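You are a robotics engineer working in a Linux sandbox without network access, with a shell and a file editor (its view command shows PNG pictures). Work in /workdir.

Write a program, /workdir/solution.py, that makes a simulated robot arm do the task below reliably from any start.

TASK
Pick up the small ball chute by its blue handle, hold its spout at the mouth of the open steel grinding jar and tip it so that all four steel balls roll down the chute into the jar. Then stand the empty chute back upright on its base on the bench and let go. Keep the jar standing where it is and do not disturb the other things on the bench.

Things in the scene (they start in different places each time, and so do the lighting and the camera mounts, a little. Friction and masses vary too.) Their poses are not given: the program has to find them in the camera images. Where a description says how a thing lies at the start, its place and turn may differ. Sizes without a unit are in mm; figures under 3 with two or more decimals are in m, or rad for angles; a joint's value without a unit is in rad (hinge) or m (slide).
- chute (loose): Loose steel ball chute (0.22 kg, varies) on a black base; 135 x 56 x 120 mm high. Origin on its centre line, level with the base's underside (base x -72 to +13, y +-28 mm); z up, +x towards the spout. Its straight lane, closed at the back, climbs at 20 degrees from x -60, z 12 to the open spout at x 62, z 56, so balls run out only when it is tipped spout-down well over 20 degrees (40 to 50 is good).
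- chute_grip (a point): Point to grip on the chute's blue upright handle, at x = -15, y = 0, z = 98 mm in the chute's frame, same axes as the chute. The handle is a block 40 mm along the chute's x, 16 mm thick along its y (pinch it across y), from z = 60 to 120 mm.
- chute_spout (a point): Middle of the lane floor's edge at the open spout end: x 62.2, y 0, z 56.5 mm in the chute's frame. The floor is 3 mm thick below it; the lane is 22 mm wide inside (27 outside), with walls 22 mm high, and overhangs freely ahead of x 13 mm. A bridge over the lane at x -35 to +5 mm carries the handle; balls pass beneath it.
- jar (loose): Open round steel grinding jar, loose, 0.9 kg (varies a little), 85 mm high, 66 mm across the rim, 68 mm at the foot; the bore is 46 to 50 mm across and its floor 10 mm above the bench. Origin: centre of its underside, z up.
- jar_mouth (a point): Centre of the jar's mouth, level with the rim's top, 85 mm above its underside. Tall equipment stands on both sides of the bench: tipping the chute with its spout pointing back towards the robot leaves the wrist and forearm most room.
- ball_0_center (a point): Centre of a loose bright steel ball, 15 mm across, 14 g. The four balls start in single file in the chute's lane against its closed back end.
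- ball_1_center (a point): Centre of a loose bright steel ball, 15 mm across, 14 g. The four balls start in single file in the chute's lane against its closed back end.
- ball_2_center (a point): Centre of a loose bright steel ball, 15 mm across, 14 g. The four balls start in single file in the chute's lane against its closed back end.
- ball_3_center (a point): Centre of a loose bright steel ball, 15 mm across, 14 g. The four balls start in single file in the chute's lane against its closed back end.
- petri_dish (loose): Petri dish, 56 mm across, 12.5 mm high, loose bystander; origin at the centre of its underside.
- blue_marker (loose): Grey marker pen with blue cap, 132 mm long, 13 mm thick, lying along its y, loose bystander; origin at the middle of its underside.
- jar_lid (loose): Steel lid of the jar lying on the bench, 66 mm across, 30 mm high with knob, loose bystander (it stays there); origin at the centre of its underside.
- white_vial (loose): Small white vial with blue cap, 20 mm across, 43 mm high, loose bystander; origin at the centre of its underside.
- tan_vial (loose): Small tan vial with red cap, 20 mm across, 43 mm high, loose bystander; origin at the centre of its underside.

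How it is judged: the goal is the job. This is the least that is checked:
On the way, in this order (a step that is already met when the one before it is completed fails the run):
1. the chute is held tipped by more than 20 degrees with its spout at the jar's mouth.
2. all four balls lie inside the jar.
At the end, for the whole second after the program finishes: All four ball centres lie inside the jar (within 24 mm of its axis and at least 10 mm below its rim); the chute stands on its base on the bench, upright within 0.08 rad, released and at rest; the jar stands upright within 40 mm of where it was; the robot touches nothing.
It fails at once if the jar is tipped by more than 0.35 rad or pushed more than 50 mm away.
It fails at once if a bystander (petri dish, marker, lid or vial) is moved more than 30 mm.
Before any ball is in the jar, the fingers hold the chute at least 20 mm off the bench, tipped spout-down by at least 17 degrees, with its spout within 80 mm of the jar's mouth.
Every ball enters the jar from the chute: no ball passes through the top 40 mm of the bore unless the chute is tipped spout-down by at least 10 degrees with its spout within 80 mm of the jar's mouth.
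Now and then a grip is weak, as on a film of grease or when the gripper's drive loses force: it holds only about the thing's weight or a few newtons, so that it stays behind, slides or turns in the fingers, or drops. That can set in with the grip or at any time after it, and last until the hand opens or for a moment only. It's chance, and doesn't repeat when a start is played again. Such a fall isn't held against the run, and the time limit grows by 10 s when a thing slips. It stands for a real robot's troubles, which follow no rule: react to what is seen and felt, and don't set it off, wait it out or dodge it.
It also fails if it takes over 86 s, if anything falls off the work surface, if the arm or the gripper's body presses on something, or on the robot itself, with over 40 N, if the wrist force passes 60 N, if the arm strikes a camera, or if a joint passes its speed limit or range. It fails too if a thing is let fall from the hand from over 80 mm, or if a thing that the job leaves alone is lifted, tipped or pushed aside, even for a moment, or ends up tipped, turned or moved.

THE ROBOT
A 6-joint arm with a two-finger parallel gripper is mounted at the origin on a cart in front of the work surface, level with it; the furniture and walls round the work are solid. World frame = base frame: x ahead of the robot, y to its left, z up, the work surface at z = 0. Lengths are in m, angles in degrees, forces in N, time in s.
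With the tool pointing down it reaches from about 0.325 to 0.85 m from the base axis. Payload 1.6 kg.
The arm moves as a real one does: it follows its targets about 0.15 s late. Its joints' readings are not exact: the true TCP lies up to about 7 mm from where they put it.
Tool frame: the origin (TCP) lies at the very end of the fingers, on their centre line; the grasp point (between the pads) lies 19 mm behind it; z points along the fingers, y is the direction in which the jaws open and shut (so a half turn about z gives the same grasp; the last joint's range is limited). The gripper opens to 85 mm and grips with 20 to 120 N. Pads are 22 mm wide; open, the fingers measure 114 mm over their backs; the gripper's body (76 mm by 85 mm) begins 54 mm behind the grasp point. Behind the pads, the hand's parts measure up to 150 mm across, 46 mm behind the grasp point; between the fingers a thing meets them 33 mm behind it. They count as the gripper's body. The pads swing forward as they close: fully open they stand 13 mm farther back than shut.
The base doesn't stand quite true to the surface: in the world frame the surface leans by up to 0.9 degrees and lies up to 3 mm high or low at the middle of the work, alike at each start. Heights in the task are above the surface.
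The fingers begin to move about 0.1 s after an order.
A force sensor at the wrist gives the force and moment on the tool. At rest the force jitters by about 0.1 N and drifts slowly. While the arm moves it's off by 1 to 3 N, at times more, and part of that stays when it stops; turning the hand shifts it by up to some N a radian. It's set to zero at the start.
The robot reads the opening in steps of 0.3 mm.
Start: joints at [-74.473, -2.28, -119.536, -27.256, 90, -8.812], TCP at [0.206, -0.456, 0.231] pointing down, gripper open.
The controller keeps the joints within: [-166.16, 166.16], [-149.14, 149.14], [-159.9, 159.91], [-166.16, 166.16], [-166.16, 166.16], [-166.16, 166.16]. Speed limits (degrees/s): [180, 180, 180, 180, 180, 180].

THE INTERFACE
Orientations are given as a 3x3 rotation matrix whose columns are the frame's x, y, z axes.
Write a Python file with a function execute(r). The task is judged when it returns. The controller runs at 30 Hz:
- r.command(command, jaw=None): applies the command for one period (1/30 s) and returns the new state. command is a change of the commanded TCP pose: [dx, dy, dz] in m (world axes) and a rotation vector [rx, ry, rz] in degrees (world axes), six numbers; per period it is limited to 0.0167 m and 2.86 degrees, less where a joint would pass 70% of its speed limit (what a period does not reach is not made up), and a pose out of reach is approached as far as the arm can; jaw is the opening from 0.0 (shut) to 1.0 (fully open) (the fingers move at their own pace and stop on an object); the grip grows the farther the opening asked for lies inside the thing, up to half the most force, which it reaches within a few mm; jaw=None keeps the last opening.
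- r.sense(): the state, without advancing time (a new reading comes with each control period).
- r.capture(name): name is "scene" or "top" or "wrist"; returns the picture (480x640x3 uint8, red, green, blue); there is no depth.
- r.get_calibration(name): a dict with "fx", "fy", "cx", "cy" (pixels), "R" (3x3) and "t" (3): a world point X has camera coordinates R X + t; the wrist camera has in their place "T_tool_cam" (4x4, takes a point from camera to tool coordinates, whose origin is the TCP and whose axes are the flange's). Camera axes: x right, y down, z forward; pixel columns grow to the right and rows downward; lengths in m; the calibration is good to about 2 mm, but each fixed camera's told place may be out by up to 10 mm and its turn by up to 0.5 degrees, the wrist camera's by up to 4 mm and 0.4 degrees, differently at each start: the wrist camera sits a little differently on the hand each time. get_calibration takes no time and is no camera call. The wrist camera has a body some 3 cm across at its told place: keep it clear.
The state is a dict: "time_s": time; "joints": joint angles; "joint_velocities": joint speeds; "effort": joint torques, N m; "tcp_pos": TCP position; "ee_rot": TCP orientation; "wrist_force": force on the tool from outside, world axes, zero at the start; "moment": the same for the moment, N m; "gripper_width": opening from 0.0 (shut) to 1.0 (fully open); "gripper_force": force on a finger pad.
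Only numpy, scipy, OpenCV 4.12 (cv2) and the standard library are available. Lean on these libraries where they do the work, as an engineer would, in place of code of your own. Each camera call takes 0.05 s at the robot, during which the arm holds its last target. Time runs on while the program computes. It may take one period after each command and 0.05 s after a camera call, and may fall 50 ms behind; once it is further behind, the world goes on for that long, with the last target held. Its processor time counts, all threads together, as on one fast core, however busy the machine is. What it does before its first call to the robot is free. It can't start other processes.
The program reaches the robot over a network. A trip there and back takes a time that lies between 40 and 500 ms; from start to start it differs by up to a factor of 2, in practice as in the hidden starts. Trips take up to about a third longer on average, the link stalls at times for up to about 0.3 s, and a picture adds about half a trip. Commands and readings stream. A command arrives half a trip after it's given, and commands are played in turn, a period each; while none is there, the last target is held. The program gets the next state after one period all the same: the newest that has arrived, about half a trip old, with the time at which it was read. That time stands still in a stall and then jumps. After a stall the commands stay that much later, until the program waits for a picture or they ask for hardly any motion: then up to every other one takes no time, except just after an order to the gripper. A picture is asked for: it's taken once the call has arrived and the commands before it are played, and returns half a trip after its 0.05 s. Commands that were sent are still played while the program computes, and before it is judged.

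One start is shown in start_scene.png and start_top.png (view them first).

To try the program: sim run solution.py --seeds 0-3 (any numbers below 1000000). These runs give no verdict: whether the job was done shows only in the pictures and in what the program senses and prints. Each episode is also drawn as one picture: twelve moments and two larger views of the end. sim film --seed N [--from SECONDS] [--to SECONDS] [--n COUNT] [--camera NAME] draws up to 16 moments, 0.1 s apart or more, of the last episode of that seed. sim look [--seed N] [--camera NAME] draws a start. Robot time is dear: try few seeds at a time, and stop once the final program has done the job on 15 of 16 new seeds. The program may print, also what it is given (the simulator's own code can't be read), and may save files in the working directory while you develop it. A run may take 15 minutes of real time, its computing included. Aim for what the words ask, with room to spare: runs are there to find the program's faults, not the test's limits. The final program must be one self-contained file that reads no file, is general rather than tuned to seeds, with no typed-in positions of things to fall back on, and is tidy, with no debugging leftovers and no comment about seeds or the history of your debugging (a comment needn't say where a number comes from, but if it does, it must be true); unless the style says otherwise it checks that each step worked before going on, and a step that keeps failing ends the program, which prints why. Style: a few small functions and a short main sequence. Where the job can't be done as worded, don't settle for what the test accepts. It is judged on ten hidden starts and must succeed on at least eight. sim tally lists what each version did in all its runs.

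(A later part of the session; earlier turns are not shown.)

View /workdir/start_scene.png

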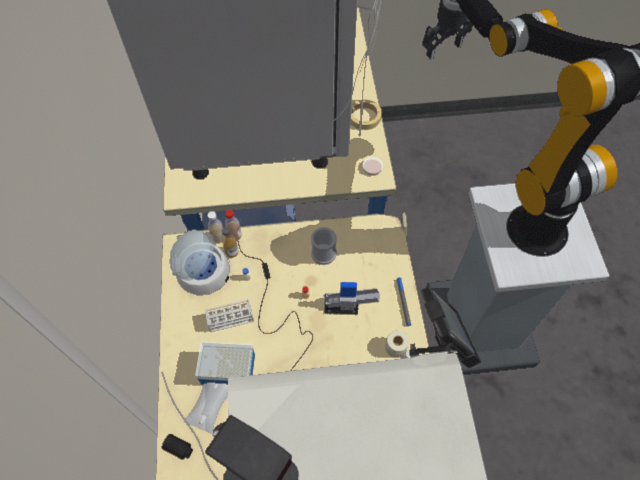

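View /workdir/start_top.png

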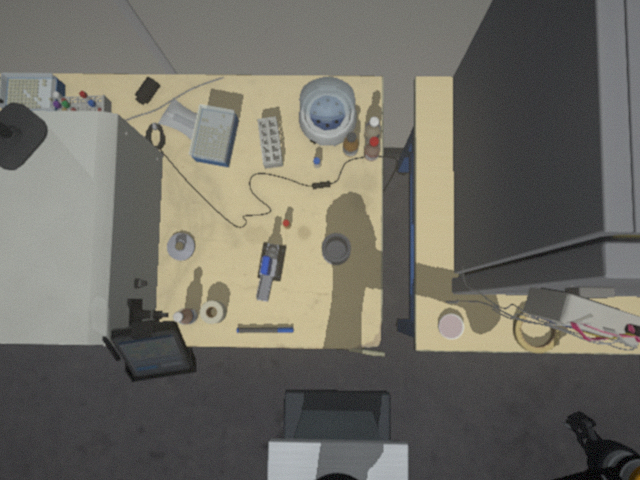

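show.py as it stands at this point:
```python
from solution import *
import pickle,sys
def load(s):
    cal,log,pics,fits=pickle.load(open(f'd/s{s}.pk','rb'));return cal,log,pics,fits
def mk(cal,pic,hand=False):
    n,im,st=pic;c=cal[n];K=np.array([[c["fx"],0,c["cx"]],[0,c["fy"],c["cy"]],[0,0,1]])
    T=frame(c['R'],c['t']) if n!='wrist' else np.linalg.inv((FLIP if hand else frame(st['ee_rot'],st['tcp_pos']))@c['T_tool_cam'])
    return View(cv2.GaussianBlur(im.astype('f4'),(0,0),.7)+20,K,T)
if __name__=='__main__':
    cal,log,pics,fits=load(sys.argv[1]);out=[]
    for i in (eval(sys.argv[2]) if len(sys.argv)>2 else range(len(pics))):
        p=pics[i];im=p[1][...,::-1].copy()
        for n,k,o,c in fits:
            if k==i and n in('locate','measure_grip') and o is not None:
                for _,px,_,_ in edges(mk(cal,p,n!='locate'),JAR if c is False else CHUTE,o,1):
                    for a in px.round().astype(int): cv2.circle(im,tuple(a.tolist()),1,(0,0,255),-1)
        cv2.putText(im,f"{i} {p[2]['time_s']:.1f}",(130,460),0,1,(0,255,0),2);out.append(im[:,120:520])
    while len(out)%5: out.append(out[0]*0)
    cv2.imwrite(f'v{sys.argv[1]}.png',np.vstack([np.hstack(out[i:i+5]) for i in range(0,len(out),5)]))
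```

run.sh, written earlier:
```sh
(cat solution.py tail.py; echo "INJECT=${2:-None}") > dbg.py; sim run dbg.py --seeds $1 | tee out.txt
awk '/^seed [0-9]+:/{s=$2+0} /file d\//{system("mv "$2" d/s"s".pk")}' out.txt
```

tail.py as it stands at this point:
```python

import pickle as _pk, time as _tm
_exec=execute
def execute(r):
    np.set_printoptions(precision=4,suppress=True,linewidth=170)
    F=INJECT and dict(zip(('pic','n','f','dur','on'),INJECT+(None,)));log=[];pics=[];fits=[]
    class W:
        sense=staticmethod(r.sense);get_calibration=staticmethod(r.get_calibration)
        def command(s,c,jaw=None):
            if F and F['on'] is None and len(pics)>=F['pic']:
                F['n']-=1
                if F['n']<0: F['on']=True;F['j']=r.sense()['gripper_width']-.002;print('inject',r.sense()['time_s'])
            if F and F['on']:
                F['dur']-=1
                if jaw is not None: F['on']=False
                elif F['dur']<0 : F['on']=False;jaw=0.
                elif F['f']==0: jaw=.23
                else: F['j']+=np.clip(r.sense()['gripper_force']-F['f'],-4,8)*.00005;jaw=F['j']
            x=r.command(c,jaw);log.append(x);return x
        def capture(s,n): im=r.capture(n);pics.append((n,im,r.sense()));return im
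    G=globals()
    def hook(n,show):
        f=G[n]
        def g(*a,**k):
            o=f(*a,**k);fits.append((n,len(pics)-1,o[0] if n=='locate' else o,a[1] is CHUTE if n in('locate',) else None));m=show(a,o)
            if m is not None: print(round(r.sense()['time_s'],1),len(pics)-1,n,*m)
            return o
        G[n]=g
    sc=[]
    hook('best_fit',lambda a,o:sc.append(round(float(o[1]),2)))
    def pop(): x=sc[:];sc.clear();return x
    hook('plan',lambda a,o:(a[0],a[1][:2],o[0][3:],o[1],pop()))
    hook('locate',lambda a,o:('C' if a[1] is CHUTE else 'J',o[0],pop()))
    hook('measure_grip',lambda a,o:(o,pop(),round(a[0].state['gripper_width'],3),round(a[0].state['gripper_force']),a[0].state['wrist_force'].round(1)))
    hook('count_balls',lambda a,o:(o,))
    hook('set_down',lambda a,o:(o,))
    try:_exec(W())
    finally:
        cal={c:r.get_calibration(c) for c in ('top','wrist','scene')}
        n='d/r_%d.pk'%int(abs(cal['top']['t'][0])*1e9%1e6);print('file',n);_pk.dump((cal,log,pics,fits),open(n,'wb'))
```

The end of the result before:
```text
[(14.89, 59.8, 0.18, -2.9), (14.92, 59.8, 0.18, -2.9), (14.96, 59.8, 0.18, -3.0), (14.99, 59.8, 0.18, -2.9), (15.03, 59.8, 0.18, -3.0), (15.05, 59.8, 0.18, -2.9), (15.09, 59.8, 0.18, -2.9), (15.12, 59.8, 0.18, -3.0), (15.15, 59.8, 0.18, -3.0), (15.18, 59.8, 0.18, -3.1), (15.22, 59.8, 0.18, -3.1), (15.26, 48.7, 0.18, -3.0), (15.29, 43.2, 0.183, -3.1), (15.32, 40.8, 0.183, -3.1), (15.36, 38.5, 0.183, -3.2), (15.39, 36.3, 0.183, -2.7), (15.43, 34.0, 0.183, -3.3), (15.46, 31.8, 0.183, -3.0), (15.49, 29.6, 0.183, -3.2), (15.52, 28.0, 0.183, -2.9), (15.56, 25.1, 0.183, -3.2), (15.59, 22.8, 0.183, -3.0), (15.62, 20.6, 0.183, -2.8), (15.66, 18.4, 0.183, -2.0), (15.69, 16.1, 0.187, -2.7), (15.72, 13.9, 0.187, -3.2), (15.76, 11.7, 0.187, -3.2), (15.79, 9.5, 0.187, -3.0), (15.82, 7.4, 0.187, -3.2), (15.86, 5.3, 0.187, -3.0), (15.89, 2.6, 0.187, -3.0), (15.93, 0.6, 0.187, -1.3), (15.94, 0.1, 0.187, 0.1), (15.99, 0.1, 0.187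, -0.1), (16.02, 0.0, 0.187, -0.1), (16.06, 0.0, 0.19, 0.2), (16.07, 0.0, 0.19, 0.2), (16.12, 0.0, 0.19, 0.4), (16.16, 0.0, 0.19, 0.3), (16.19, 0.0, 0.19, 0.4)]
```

```bash
cd /workdir; sed -i "s/else: F\['j'\]+=.*/else: jaw=.1868-F['f']*.000178/; s/elif F\['f'\]==0: jaw=.23/elif F['f']==0: jaw=.19/" tail.py; bash run.sh 16 "(10,5,4.,9999)"; python3 show.py 16 "range(8,18)"; bash run.sh 28 "(13,25,4.,9999)"; python3 show.py 28 "range(11,20)"
```

View /workdir/v16.png

View /workdir/v28.png

```text
seed 16: ran (65.73 s, 2.36 s of it while the program computed)
  peaks (forces smoothed over 0.04 s; joint_speed as a share of its limit): {'wrist_N': 25.29, 'joint_speed': 0.52}
  printed:
    3.1 0 plan [  0.5798   0.1667  -0.     219.2707   0.    ] [0.5995 0.0439] [180.   0.] 280 [0.99]
    6.7 1 locate J [0.6171 0.0442 0.0065 0.     0.    ] [0.99]
    9.1 2 locate C [  0.5878   0.1716   0.0045 217.2471   0.8865] [0.96, 0.98]
    12.0 3 measure_grip [ -0.0156  -0.0001  -0.0774 180.      -0.2436] [0.92] 0.187 6 [ 0.9 -0.2  0.4]
    12.9 4 measure_grip [ -0.0137  -0.0001  -0.0798 180.       0.2427] [0.93] 0.18 63 [ 0.   0.2 -3.2]
    Putting the chute down: the chute slipped in the fingers.
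    14.2 5 measure_grip [ -0.0137  -0.0001  -0.0798 180.       0.1999] [0.92] 0.18 63 [ 0.5  0.2 -2.9]
    14.7 6 measure_grip [ -0.0137  -0.0001  -0.0799 180.       0.2311] [0.93] 0.18 63 [-0.2  0.3 -3. ]
    16.9 6 set_down [   0.5871    0.1726    0.0065 -142.6545    0.    ]
    19.8 7 locate C [   0.5885    0.1729    0.0053 -143.6       0.7194] [0.96, 0.98]
    19.8 7 count_balls 1
    20.0 7 plan [   0.5885    0.1729    0.0053 -143.6       0.7194] [0.6171 0.0442] [0. 0.] 280 []
    23.1 8 locate J [0.6171 0.0488 0.0067 0.     0.    ] [1.0]
    25.6 9 locate C [   0.5919    0.1759    0.0055 -142.8596    0.7194] [0.98, 0.98]
    inject 25.75
    Putting the chute down: the hand ran into something or lost the chute.
    27.4 10 measure_grip [ 0.0214  0.0004 -0.0913  0.      0.1401] [0.73, 0.92] 0.187 12 [-5.5 -0.3 25.3]
    27.4 10 set_down [   0.5903    0.174     0.0067 -142.6176    0.    ]
    30.8 11 locate C [   0.5917    0.1766    0.0071 -143.4064    0.6666] [0.99, 1.0]
    30.8 11 count_balls 1
    31.0 11 plan [   0.5917    0.1766    0.0071 -143.4064    0.6666] [0.6171 0.0488] [180.   0.] 280 []
    36.0 12 locate J [0.6172 0.0441 0.0066 0.     0.    ] [1.0]
    38.5 13 locate C [   0.5883    0.1734    0.0053 -143.5619    0.7227] [0.98, 0.98]
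    41.3 14 measure_grip [ -0.0157  -0.0003  -0.0791 180.       0.1638] [0.92] 0.18 61 [1.2 1.  5.3]
    42.2 15 measure_grip [ -0.0155  -0.0003  -0.0792 180.       0.2748] [0.92] 0.18 60 [ 0.2  0.3 -3.2]
    43.6 16 measure_grip [ -0.0156  -0.0003  -0.0791 180.       0.2251] [0.92] 0.18 60 [ 0.1  0.2 -3.1]
    44.6 17 measure_grip [ -0.0157  -0.0003  -0.0791 180.       0.1723] [0.92] 0.18 60 [ 0.2  0.2 -3.2]
    45.8 18 measure_grip [ -0.0158  -0.0003  -0.079  180.       0.0881] [0.92] 0.18 60 [-0.1  0.5 -2.8]
    47.8 19 measure_grip [ -0.0158  -0.0003  -0.0794 180.       0.2489] [0.92] 0.18 60 [ 0.   0.5 -2.8]
    48.6 20 measure_grip [ -0.0159  -0.0003  -0.0794 180.       0.2282] [0.93] 0.18 60 [-0.2  0.4 -2.5]
    49.3 21 measure_grip [ -0.0158  -0.0004  -0.08   180.       0.5305] [0.93] 0.18 60 [ 0.2  0.2 -3. ]
    50.1 22 measure_grip [ -0.0167  -0.0001  -0.079  180.      -0.3688] [0.92] 0.18 64 [-0.3  0.5 -2.6]
    51.0 23 measure_grip [ -0.0167  -0.0001  -0.079  180.      -0.4072] [0.93] 0.18 64 [-0.2  0.4 -2. ]
    52.8 24 measure_grip [ -0.0167  -0.0001  -0.0792 180.      -0.3473] [0.92] 0.18 64 [-0.3  0.6 -2.1]
    53.4 25 measure_grip [ -0.0168  -0.0001  -0.0791 180.      -0.3758] [0.92] 0.18 64 [-0.3  0.7 -2.1]
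    55.6 26 measure_grip [ -0.0164  -0.0001  -0.079  180.      -0.2239] [0.93] 0.18 63 [-0.3  0.4 -2.7]
    56.6 27 measure_grip [ -0.0164  -0.      -0.0787 180.      -0.3281] [0.91] 0.18 63 [ 0.2  0.4 -2.3]
    57.4 28 measure_grip [ -0.0163  -0.0001  -0.0789 180.      -0.2246] [0.91] 0.18 63 [-0.1  0.6 -2.6]
    59.7 28 set_down [  0.5382   0.0657   0.0066 -79.9776   0.    ]
    62.7 29 locate C [  0.5401   0.0656   0.0044 -80.0492   0.    ] [0.98, 0.98]
    62.7 29 count_balls 0
    64.3 30 locate J [0.6172 0.044  0.0064 0.     0.    ] [1.0]
    64.3 30 count_balls 4
    Done: four balls are seen in the jar and the chute stands on its base.
    file d/r_634858.pk
seed 16 drawn, picture: /workdir/pics/film_13_16.png
1 run
seed 28: ran (42.39 s, 1.0 s of it while the program computed)
  peaks (forces smoothed over 0.04 s; joint_speed as a share of its limit): {'wrist_N': 15.95, 'joint_speed': 0.52}
  printed:
    3.1 0 plan [  0.5282   0.287   -0.     110.9031   0.    ] [0.5252 0.0213] [180.  12.] 270 [1.0]
    6.8 1 locate J [0.5297 0.0081 0.0004 0.     0.    ] [1.0]
    11.0 2 locate C [  0.5374   0.2718   0.0023 111.1842   0.    ] [0.97, 0.97]
    14.2 3 measure_grip [  0.0057   0.0012  -0.0817 180.      13.2365] [0.94, 0.94] 0.18 61 [ 0.  -0.5  2.6]
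    15.3 4 measure_grip [  0.0059   0.0012  -0.0819 180.      13.428 ] [0.94] 0.18 60 [ 0.2  0.1 -2.7]
    16.8 5 measure_grip [  0.0059   0.0012  -0.082  180.      13.5612] [0.93] 0.18 60 [ 0.5 -0.2 -3.1]
    18.7 6 measure_grip [  0.0058   0.0012  -0.0818 180.      13.3671] [0.94] 0.18 60 [ 0.2  0.  -3. ]
    20.8 7 measure_grip [  0.0056   0.0012  -0.0817 180.      13.226 ] [0.94] 0.18 60 [-0.1  0.1 -3. ]
    22.9 8 measure_grip [  0.0057   0.0012  -0.082  180.      13.515 ] [0.95] 0.18 60 [-0.1  0.  -2.5]
    23.8 9 measure_grip [  0.0056   0.0012  -0.0817 180.      13.266 ] [0.94] 0.18 60 [-0.2 -0.  -2.7]
    24.7 10 measure_grip [  0.0056   0.0012  -0.0818 180.      13.3191] [0.93] 0.18 60 [-0.   0.  -2.4]
    25.6 11 measure_grip [  0.0054   0.0011  -0.0819 180.      13.3309] [0.95] 0.18 62 [ 0.2 -0.5 -2.3]
    26.7 12 measure_grip [  0.0055   0.0011  -0.082  180.      13.3302] [0.93] 0.18 62 [ 0.  -0.2 -2.1]
    inject 27.5083
    28.5 13 measure_grip [  0.0052   0.0011  -0.0818 180.      13.1137] [0.94] 0.187 7 [ 0.2  0.2 -2. ]
    29.3 14 measure_grip [  0.0052   0.0011  -0.0818 180.      13.0867] [0.93] 0.187 7 [ 0.2  0.3 -2. ]
    31.7 15 measure_grip [  0.0055   0.0011  -0.0816 180.      13.1298] [0.93] 0.187 7 [ 0.1 -0.2 -2.3]
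    32.8 16 measure_grip [  0.0055   0.0011  -0.0816 180.      13.1063] [0.93] 0.187 7 [-0.3  0.2 -2.3]
    33.7 17 measure_grip [  0.0055   0.0011  -0.0817 180.      13.2067] [0.94] 0.187 7 [-0.3 -0.1 -2.3]
    35.9 17 set_down [  0.6198   0.0451   0.0004 -89.9919   0.    ]
    39.1 18 locate C [  0.6222   0.0459   0.0024 -90.6401   0.2352] [0.98, 0.98]
    39.1 18 count_balls 0
    40.9 19 locate J [0.5297 0.0082 0.0019 0.     0.    ] [1.0]
    40.9 19 count_balls 4
    Done: four balls are seen in the jar and the chute stands on its base.
    file d/r_753280.pk
seed 28 drawn, picture: /workdir/pics/film_14_28.png
1 run
```

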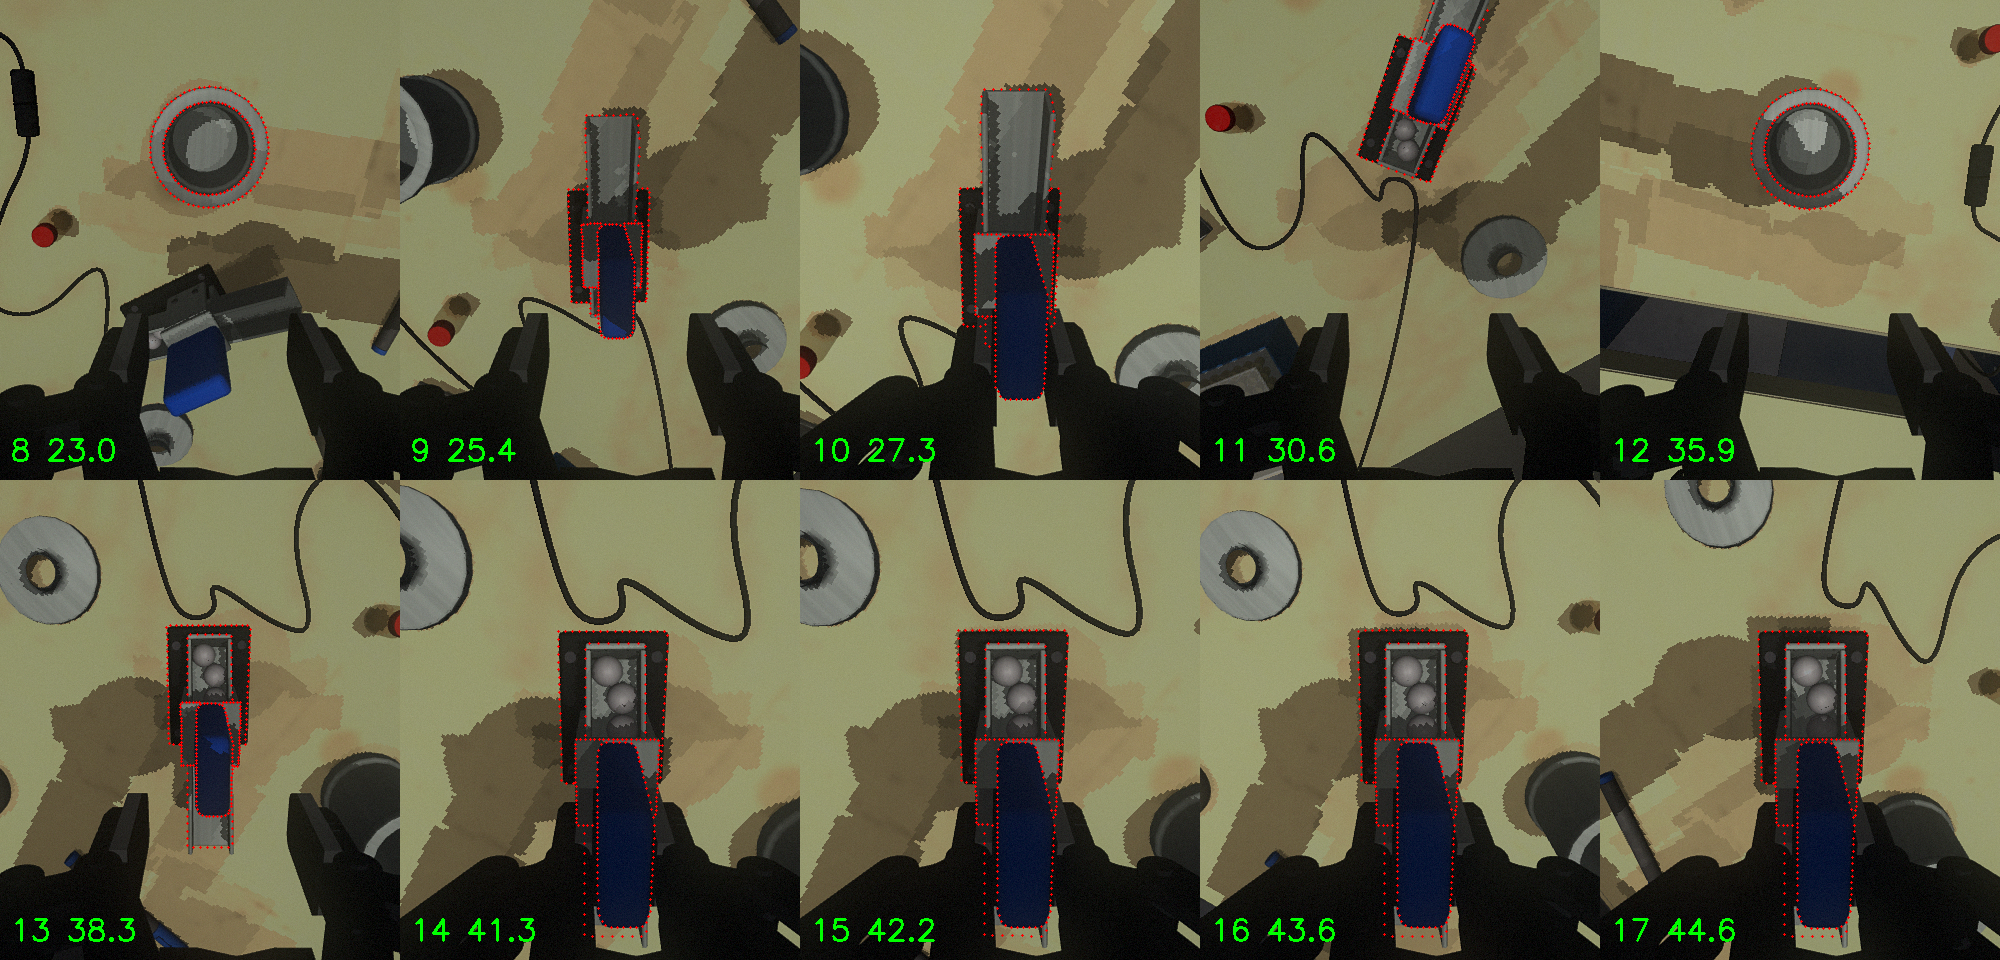

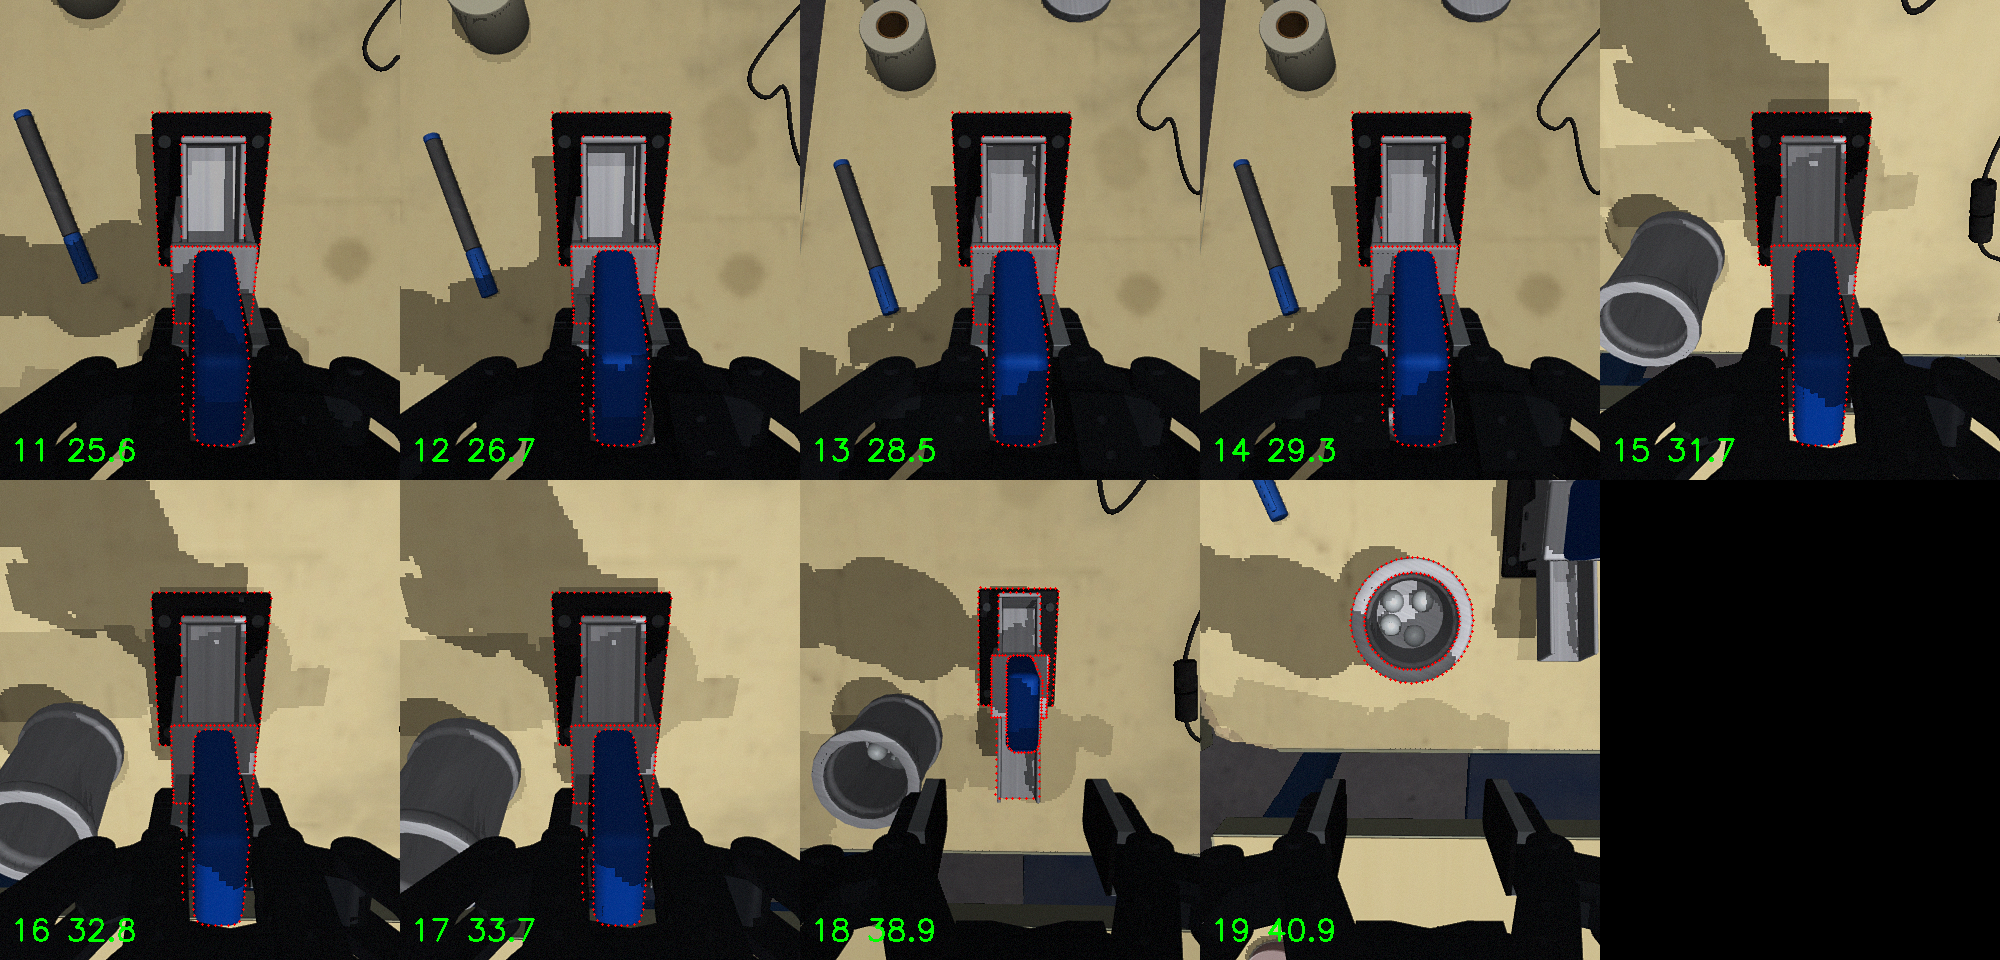

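```bash
cd /workdir; bash run.sh 26 "(10,1,-0.3,9999)"; python3 show.py 26 "range(8,18)"; bash run.sh 31 "(13,25,0,9999)"; python3 show.py 31 "range(11,16)"
```

View /workdir/v26.png

View /workdir/v31.png

```text
seed 26: ran (62.62 s, 1.86 s of it while the program computed)
  peaks (forces smoothed over 0.04 s; joint_speed as a share of its limit): {'wrist_N': 13.99, 'joint_speed': 0.48}
  printed:
    3.1 0 plan [  0.4944   0.1952  -0.     228.4859   0.    ] [ 0.5705 -0.03  ] [0. 0.] 230 [0.99]
    5.6 1 locate J [ 0.5898 -0.0395  0.0061  0.      0.    ] [1.0]
    8.1 2 locate C [  0.511    0.1894   0.0027 228.5231   0.    ] [0.98, 0.97]
    11.0 3 measure_grip [ 0.0148  0.0006 -0.0769  0.      1.8715] [0.92] 0.18 61 [0.3 0.9 5.4]
    12.0 4 measure_grip [ 0.0148  0.0006 -0.077   0.      1.8096] [0.92] 0.18 60 [ 0.2 -0.1 -3.2]
    13.4 5 measure_grip [ 0.0146  0.0006 -0.0768  0.      2.0078] [0.93] 0.18 60 [ 0.   0.2 -2.8]
    14.6 6 measure_grip [ 0.0148  0.0005 -0.077   0.      1.826 ] [0.92] 0.18 60 [ 0.4 -0.3 -2.7]
    15.8 7 measure_grip [ 0.0149  0.0005 -0.077   0.      1.7931] [0.93] 0.18 60 [-0.1 -0.7 -2.9]
    19.1 8 measure_grip [ 0.0147  0.0005 -0.0771  0.      1.861 ] [0.92] 0.18 60 [ 0.1  0.2 -3.3]
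    19.9 9 measure_grip [ 0.0149  0.0005 -0.0769  0.      1.8309] [0.91] 0.18 60 [ 0.4  0.1 -3. ]
    inject 19.9583
    20.9 10 measure_grip [  0.0489   0.0001  -0.07     0.     -17.3201] [0.68, 0.99] 0.187 2 [ 0.4  0.2 -3.1]
    Putting the chute down: the chute slipped in the fingers.
    21.7 11 measure_grip [  0.0488   0.0001  -0.0702   0.     -17.3561] [0.65, 0.98] 0.187 2 [ 0.1  0.3 -3. ]
    23.1 12 measure_grip [  0.0491   0.0001  -0.0699   0.     -17.4308] [0.99] 0.187 2 [-0.3  0.3 -2.8]
    24.1 13 measure_grip [  0.0491   0.0001  -0.0699   0.     -17.408 ] [0.99] 0.187 2 [ 0.3  0.2 -2.9]
    25.0 14 measure_grip [  0.0491   0.0001  -0.0699   0.     -17.4106] [0.99] 0.187 2 [-0.  0. -3.]
    27.4 14 set_down [   0.5743    0.0562    0.0061 -130.0047    0.    ]
    30.9 15 locate C [   0.577     0.0592    0.0059 -130.9178    0.5479] [0.98, 1.0]
    30.9 15 count_balls 1
    31.1 15 plan [   0.577     0.0592    0.0059 -130.9178    0.5479] [ 0.5898 -0.0395] [0. 0.] 230 []
    32.8 16 locate J [ 0.59   -0.0398  0.0053  0.      0.    ] [1.0]
    34.7 17 locate C [   0.5771    0.0586    0.0054 -130.3749    1.1168] [0.97, 0.98]
    37.6 18 measure_grip [ 0.0159  0.0005 -0.0785  0.      0.2498] [0.92] 0.18 62 [0.7 0.5 5.1]
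    38.6 19 measure_grip [ 0.0161  0.0005 -0.0785  0.      0.1329] [0.93] 0.18 61 [-0.1  0.1 -3.3]
    40.0 20 measure_grip [ 0.0159  0.0005 -0.0786  0.      0.2226] [0.92] 0.18 61 [ 0.4  0.6 -3.2]
    40.8 21 measure_grip [ 0.0159  0.0005 -0.0786  0.      0.1738] [0.92] 0.18 61 [ 0.5 -0.2 -2.7]
    41.5 22 measure_grip [ 0.016   0.0005 -0.0784  0.      0.2324] [0.92] 0.18 61 [ 0.6  0.2 -2.9]
    44.0 23 measure_grip [ 0.0158  0.0005 -0.0787  0.      0.2203] [0.9] 0.18 61 [ 0.1  0.1 -2.7]
    44.8 24 measure_grip [ 0.0158  0.0005 -0.0788  0.      0.1384] [0.91] 0.18 61 [-0.3  0.3 -3.1]
    45.6 25 measure_grip [ 0.0158  0.0005 -0.0791  0.     -0.0001] [0.91] 0.18 61 [-0.1  0.3 -3.4]
    46.4 26 measure_grip [ 0.0159  0.0003 -0.0793  0.     -0.1606] [0.92] 0.18 63 [ 0.1  0.2 -2.2]
    47.4 27 measure_grip [ 0.0158  0.0003 -0.0794  0.     -0.188 ] [0.92] 0.18 63 [-0.1  0.6 -2.5]
    49.2 28 measure_grip [ 0.0155  0.0003 -0.0795  0.     -0.0511] [0.91] 0.18 63 [ 0.3 -0.  -2.3]
    49.9 29 measure_grip [ 0.0156  0.0003 -0.0795  0.     -0.1109] [0.91] 0.18 63 [ 0.4 -0.1 -2.2]
    52.0 30 measure_grip [ 0.0161  0.0003 -0.0789  0.     -0.0859] [0.92] 0.18 63 [-0.2  0.1 -2.7]
    53.0 31 measure_grip [ 0.0161  0.0003 -0.0786  0.      0.045 ] [0.92] 0.18 63 [ 0.2 -0.4 -2.6]
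    53.8 32 measure_grip [ 0.0161  0.0003 -0.0786  0.      0.0368] [0.93] 0.18 63 [ 0.4 -0.3 -2. ]
    55.9 32 set_down [   0.5748    0.0534    0.0053 -130.0011    0.    ]
    59.5 33 locate C [   0.5771    0.0557    0.0056 -131.9107    0.5895] [0.96, 0.98]
    59.5 33 count_balls 0
    61.2 34 locate J [ 0.5899 -0.0398  0.0053  0.      0.    ] [1.0]
    61.2 34 count_balls 4
    Done: four balls are seen in the jar and the chute stands on its base.
    file d/r_254877.pk
seed 26 drawn, picture: /workdir/pics/film_15_26.png
1 run
seed 31: ran (38.68 s, 1.67 s of it while the program computed)
  peaks (forces smoothed over 0.04 s; joint_speed as a share of its limit): {'wrist_N': 5.59, 'joint_speed': 0.53}
  printed:
    3.1 0 plan [  0.5873   0.1944  -0.     232.9457   0.    ] [ 0.5741 -0.0106] [0. 0.] 260 [0.99]
    5.4 1 locate J [ 0.5673 -0.0206  0.0034  0.      0.    ] [1.0]
    7.7 2 locate C [  0.5751   0.1888   0.0034 233.0476   0.    ] [1.0, 0.99]
    10.7 3 measure_grip [ 0.0149 -0.0034 -0.0784  0.      0.8704] [0.92] 0.18 62 [0.4 0.4 5. ]
    11.6 4 measure_grip [ 0.015  -0.0034 -0.0785  0.      0.7371] [0.91] 0.18 61 [ 0.  -0.2 -2.9]
    13.0 5 measure_grip [ 0.015  -0.0034 -0.0785  0.      0.8121] [0.91] 0.18 61 [-0.2 -0.4 -2.8]
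    13.9 6 measure_grip [ 0.0145 -0.0034 -0.0787  0.      0.9661] [0.91] 0.18 61 [ 0.2 -0.3 -3.1]
    14.8 7 measure_grip [ 0.0149 -0.0034 -0.0788  0.      0.6414] [0.91] 0.18 61 [-0.3 -0.6 -3.5]
    17.7 8 measure_grip [ 0.0146 -0.0035 -0.0789  0.      0.7489] [0.9] 0.18 61 [-0.5 -0.6 -2.9]
    18.5 9 measure_grip [ 0.0145 -0.0035 -0.0789  0.      0.8229] [0.9] 0.18 61 [-0.1  0.  -3. ]
    19.3 10 measure_grip [ 0.0145 -0.0035 -0.0791  0.      0.7169] [0.89] 0.18 61 [-0.2 -0.3 -2.8]
    20.1 11 measure_grip [ 0.0152 -0.0037 -0.0794  0.      0.1653] [0.89] 0.18 63 [ 0.  -0.3 -2.2]
    21.1 12 measure_grip [ 0.015  -0.0037 -0.0792  0.      0.3001] [0.86] 0.18 63 [ 0.  -0.  -2.5]
    inject 21.9333
    23.1 13 measure_grip None [0.33, 0.39] 0.19 0 [-0.3 -0.3 -0.2]
    Putting the chute down: the chute slipped in the fingers.
    24.0 14 measure_grip None [0.33, 0.38] 0.19 0 [-0.1 -0.3 -0.2]
    24.0 14 set_down [  0.5713   0.0009   0.0034 -99.982    0.    ]
    28.0 15 locate C None [0.54, 0.55]
    35.3 17 locate C [  0.5986   0.0688   0.005  268.9127   0.    ] [0.99, 1.0, 1.0]
    35.3 17 count_balls 0
    37.2 18 locate J [ 0.5695 -0.0259  0.0025  0.      0.    ] [1.0]
    37.2 18 count_balls 4
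    Done: four balls are seen in the jar and the chute stands on its base.
    file d/r_498138.pk
seed 31 drawn, picture: /workdir/pics/film_16_31.png
1 run
```

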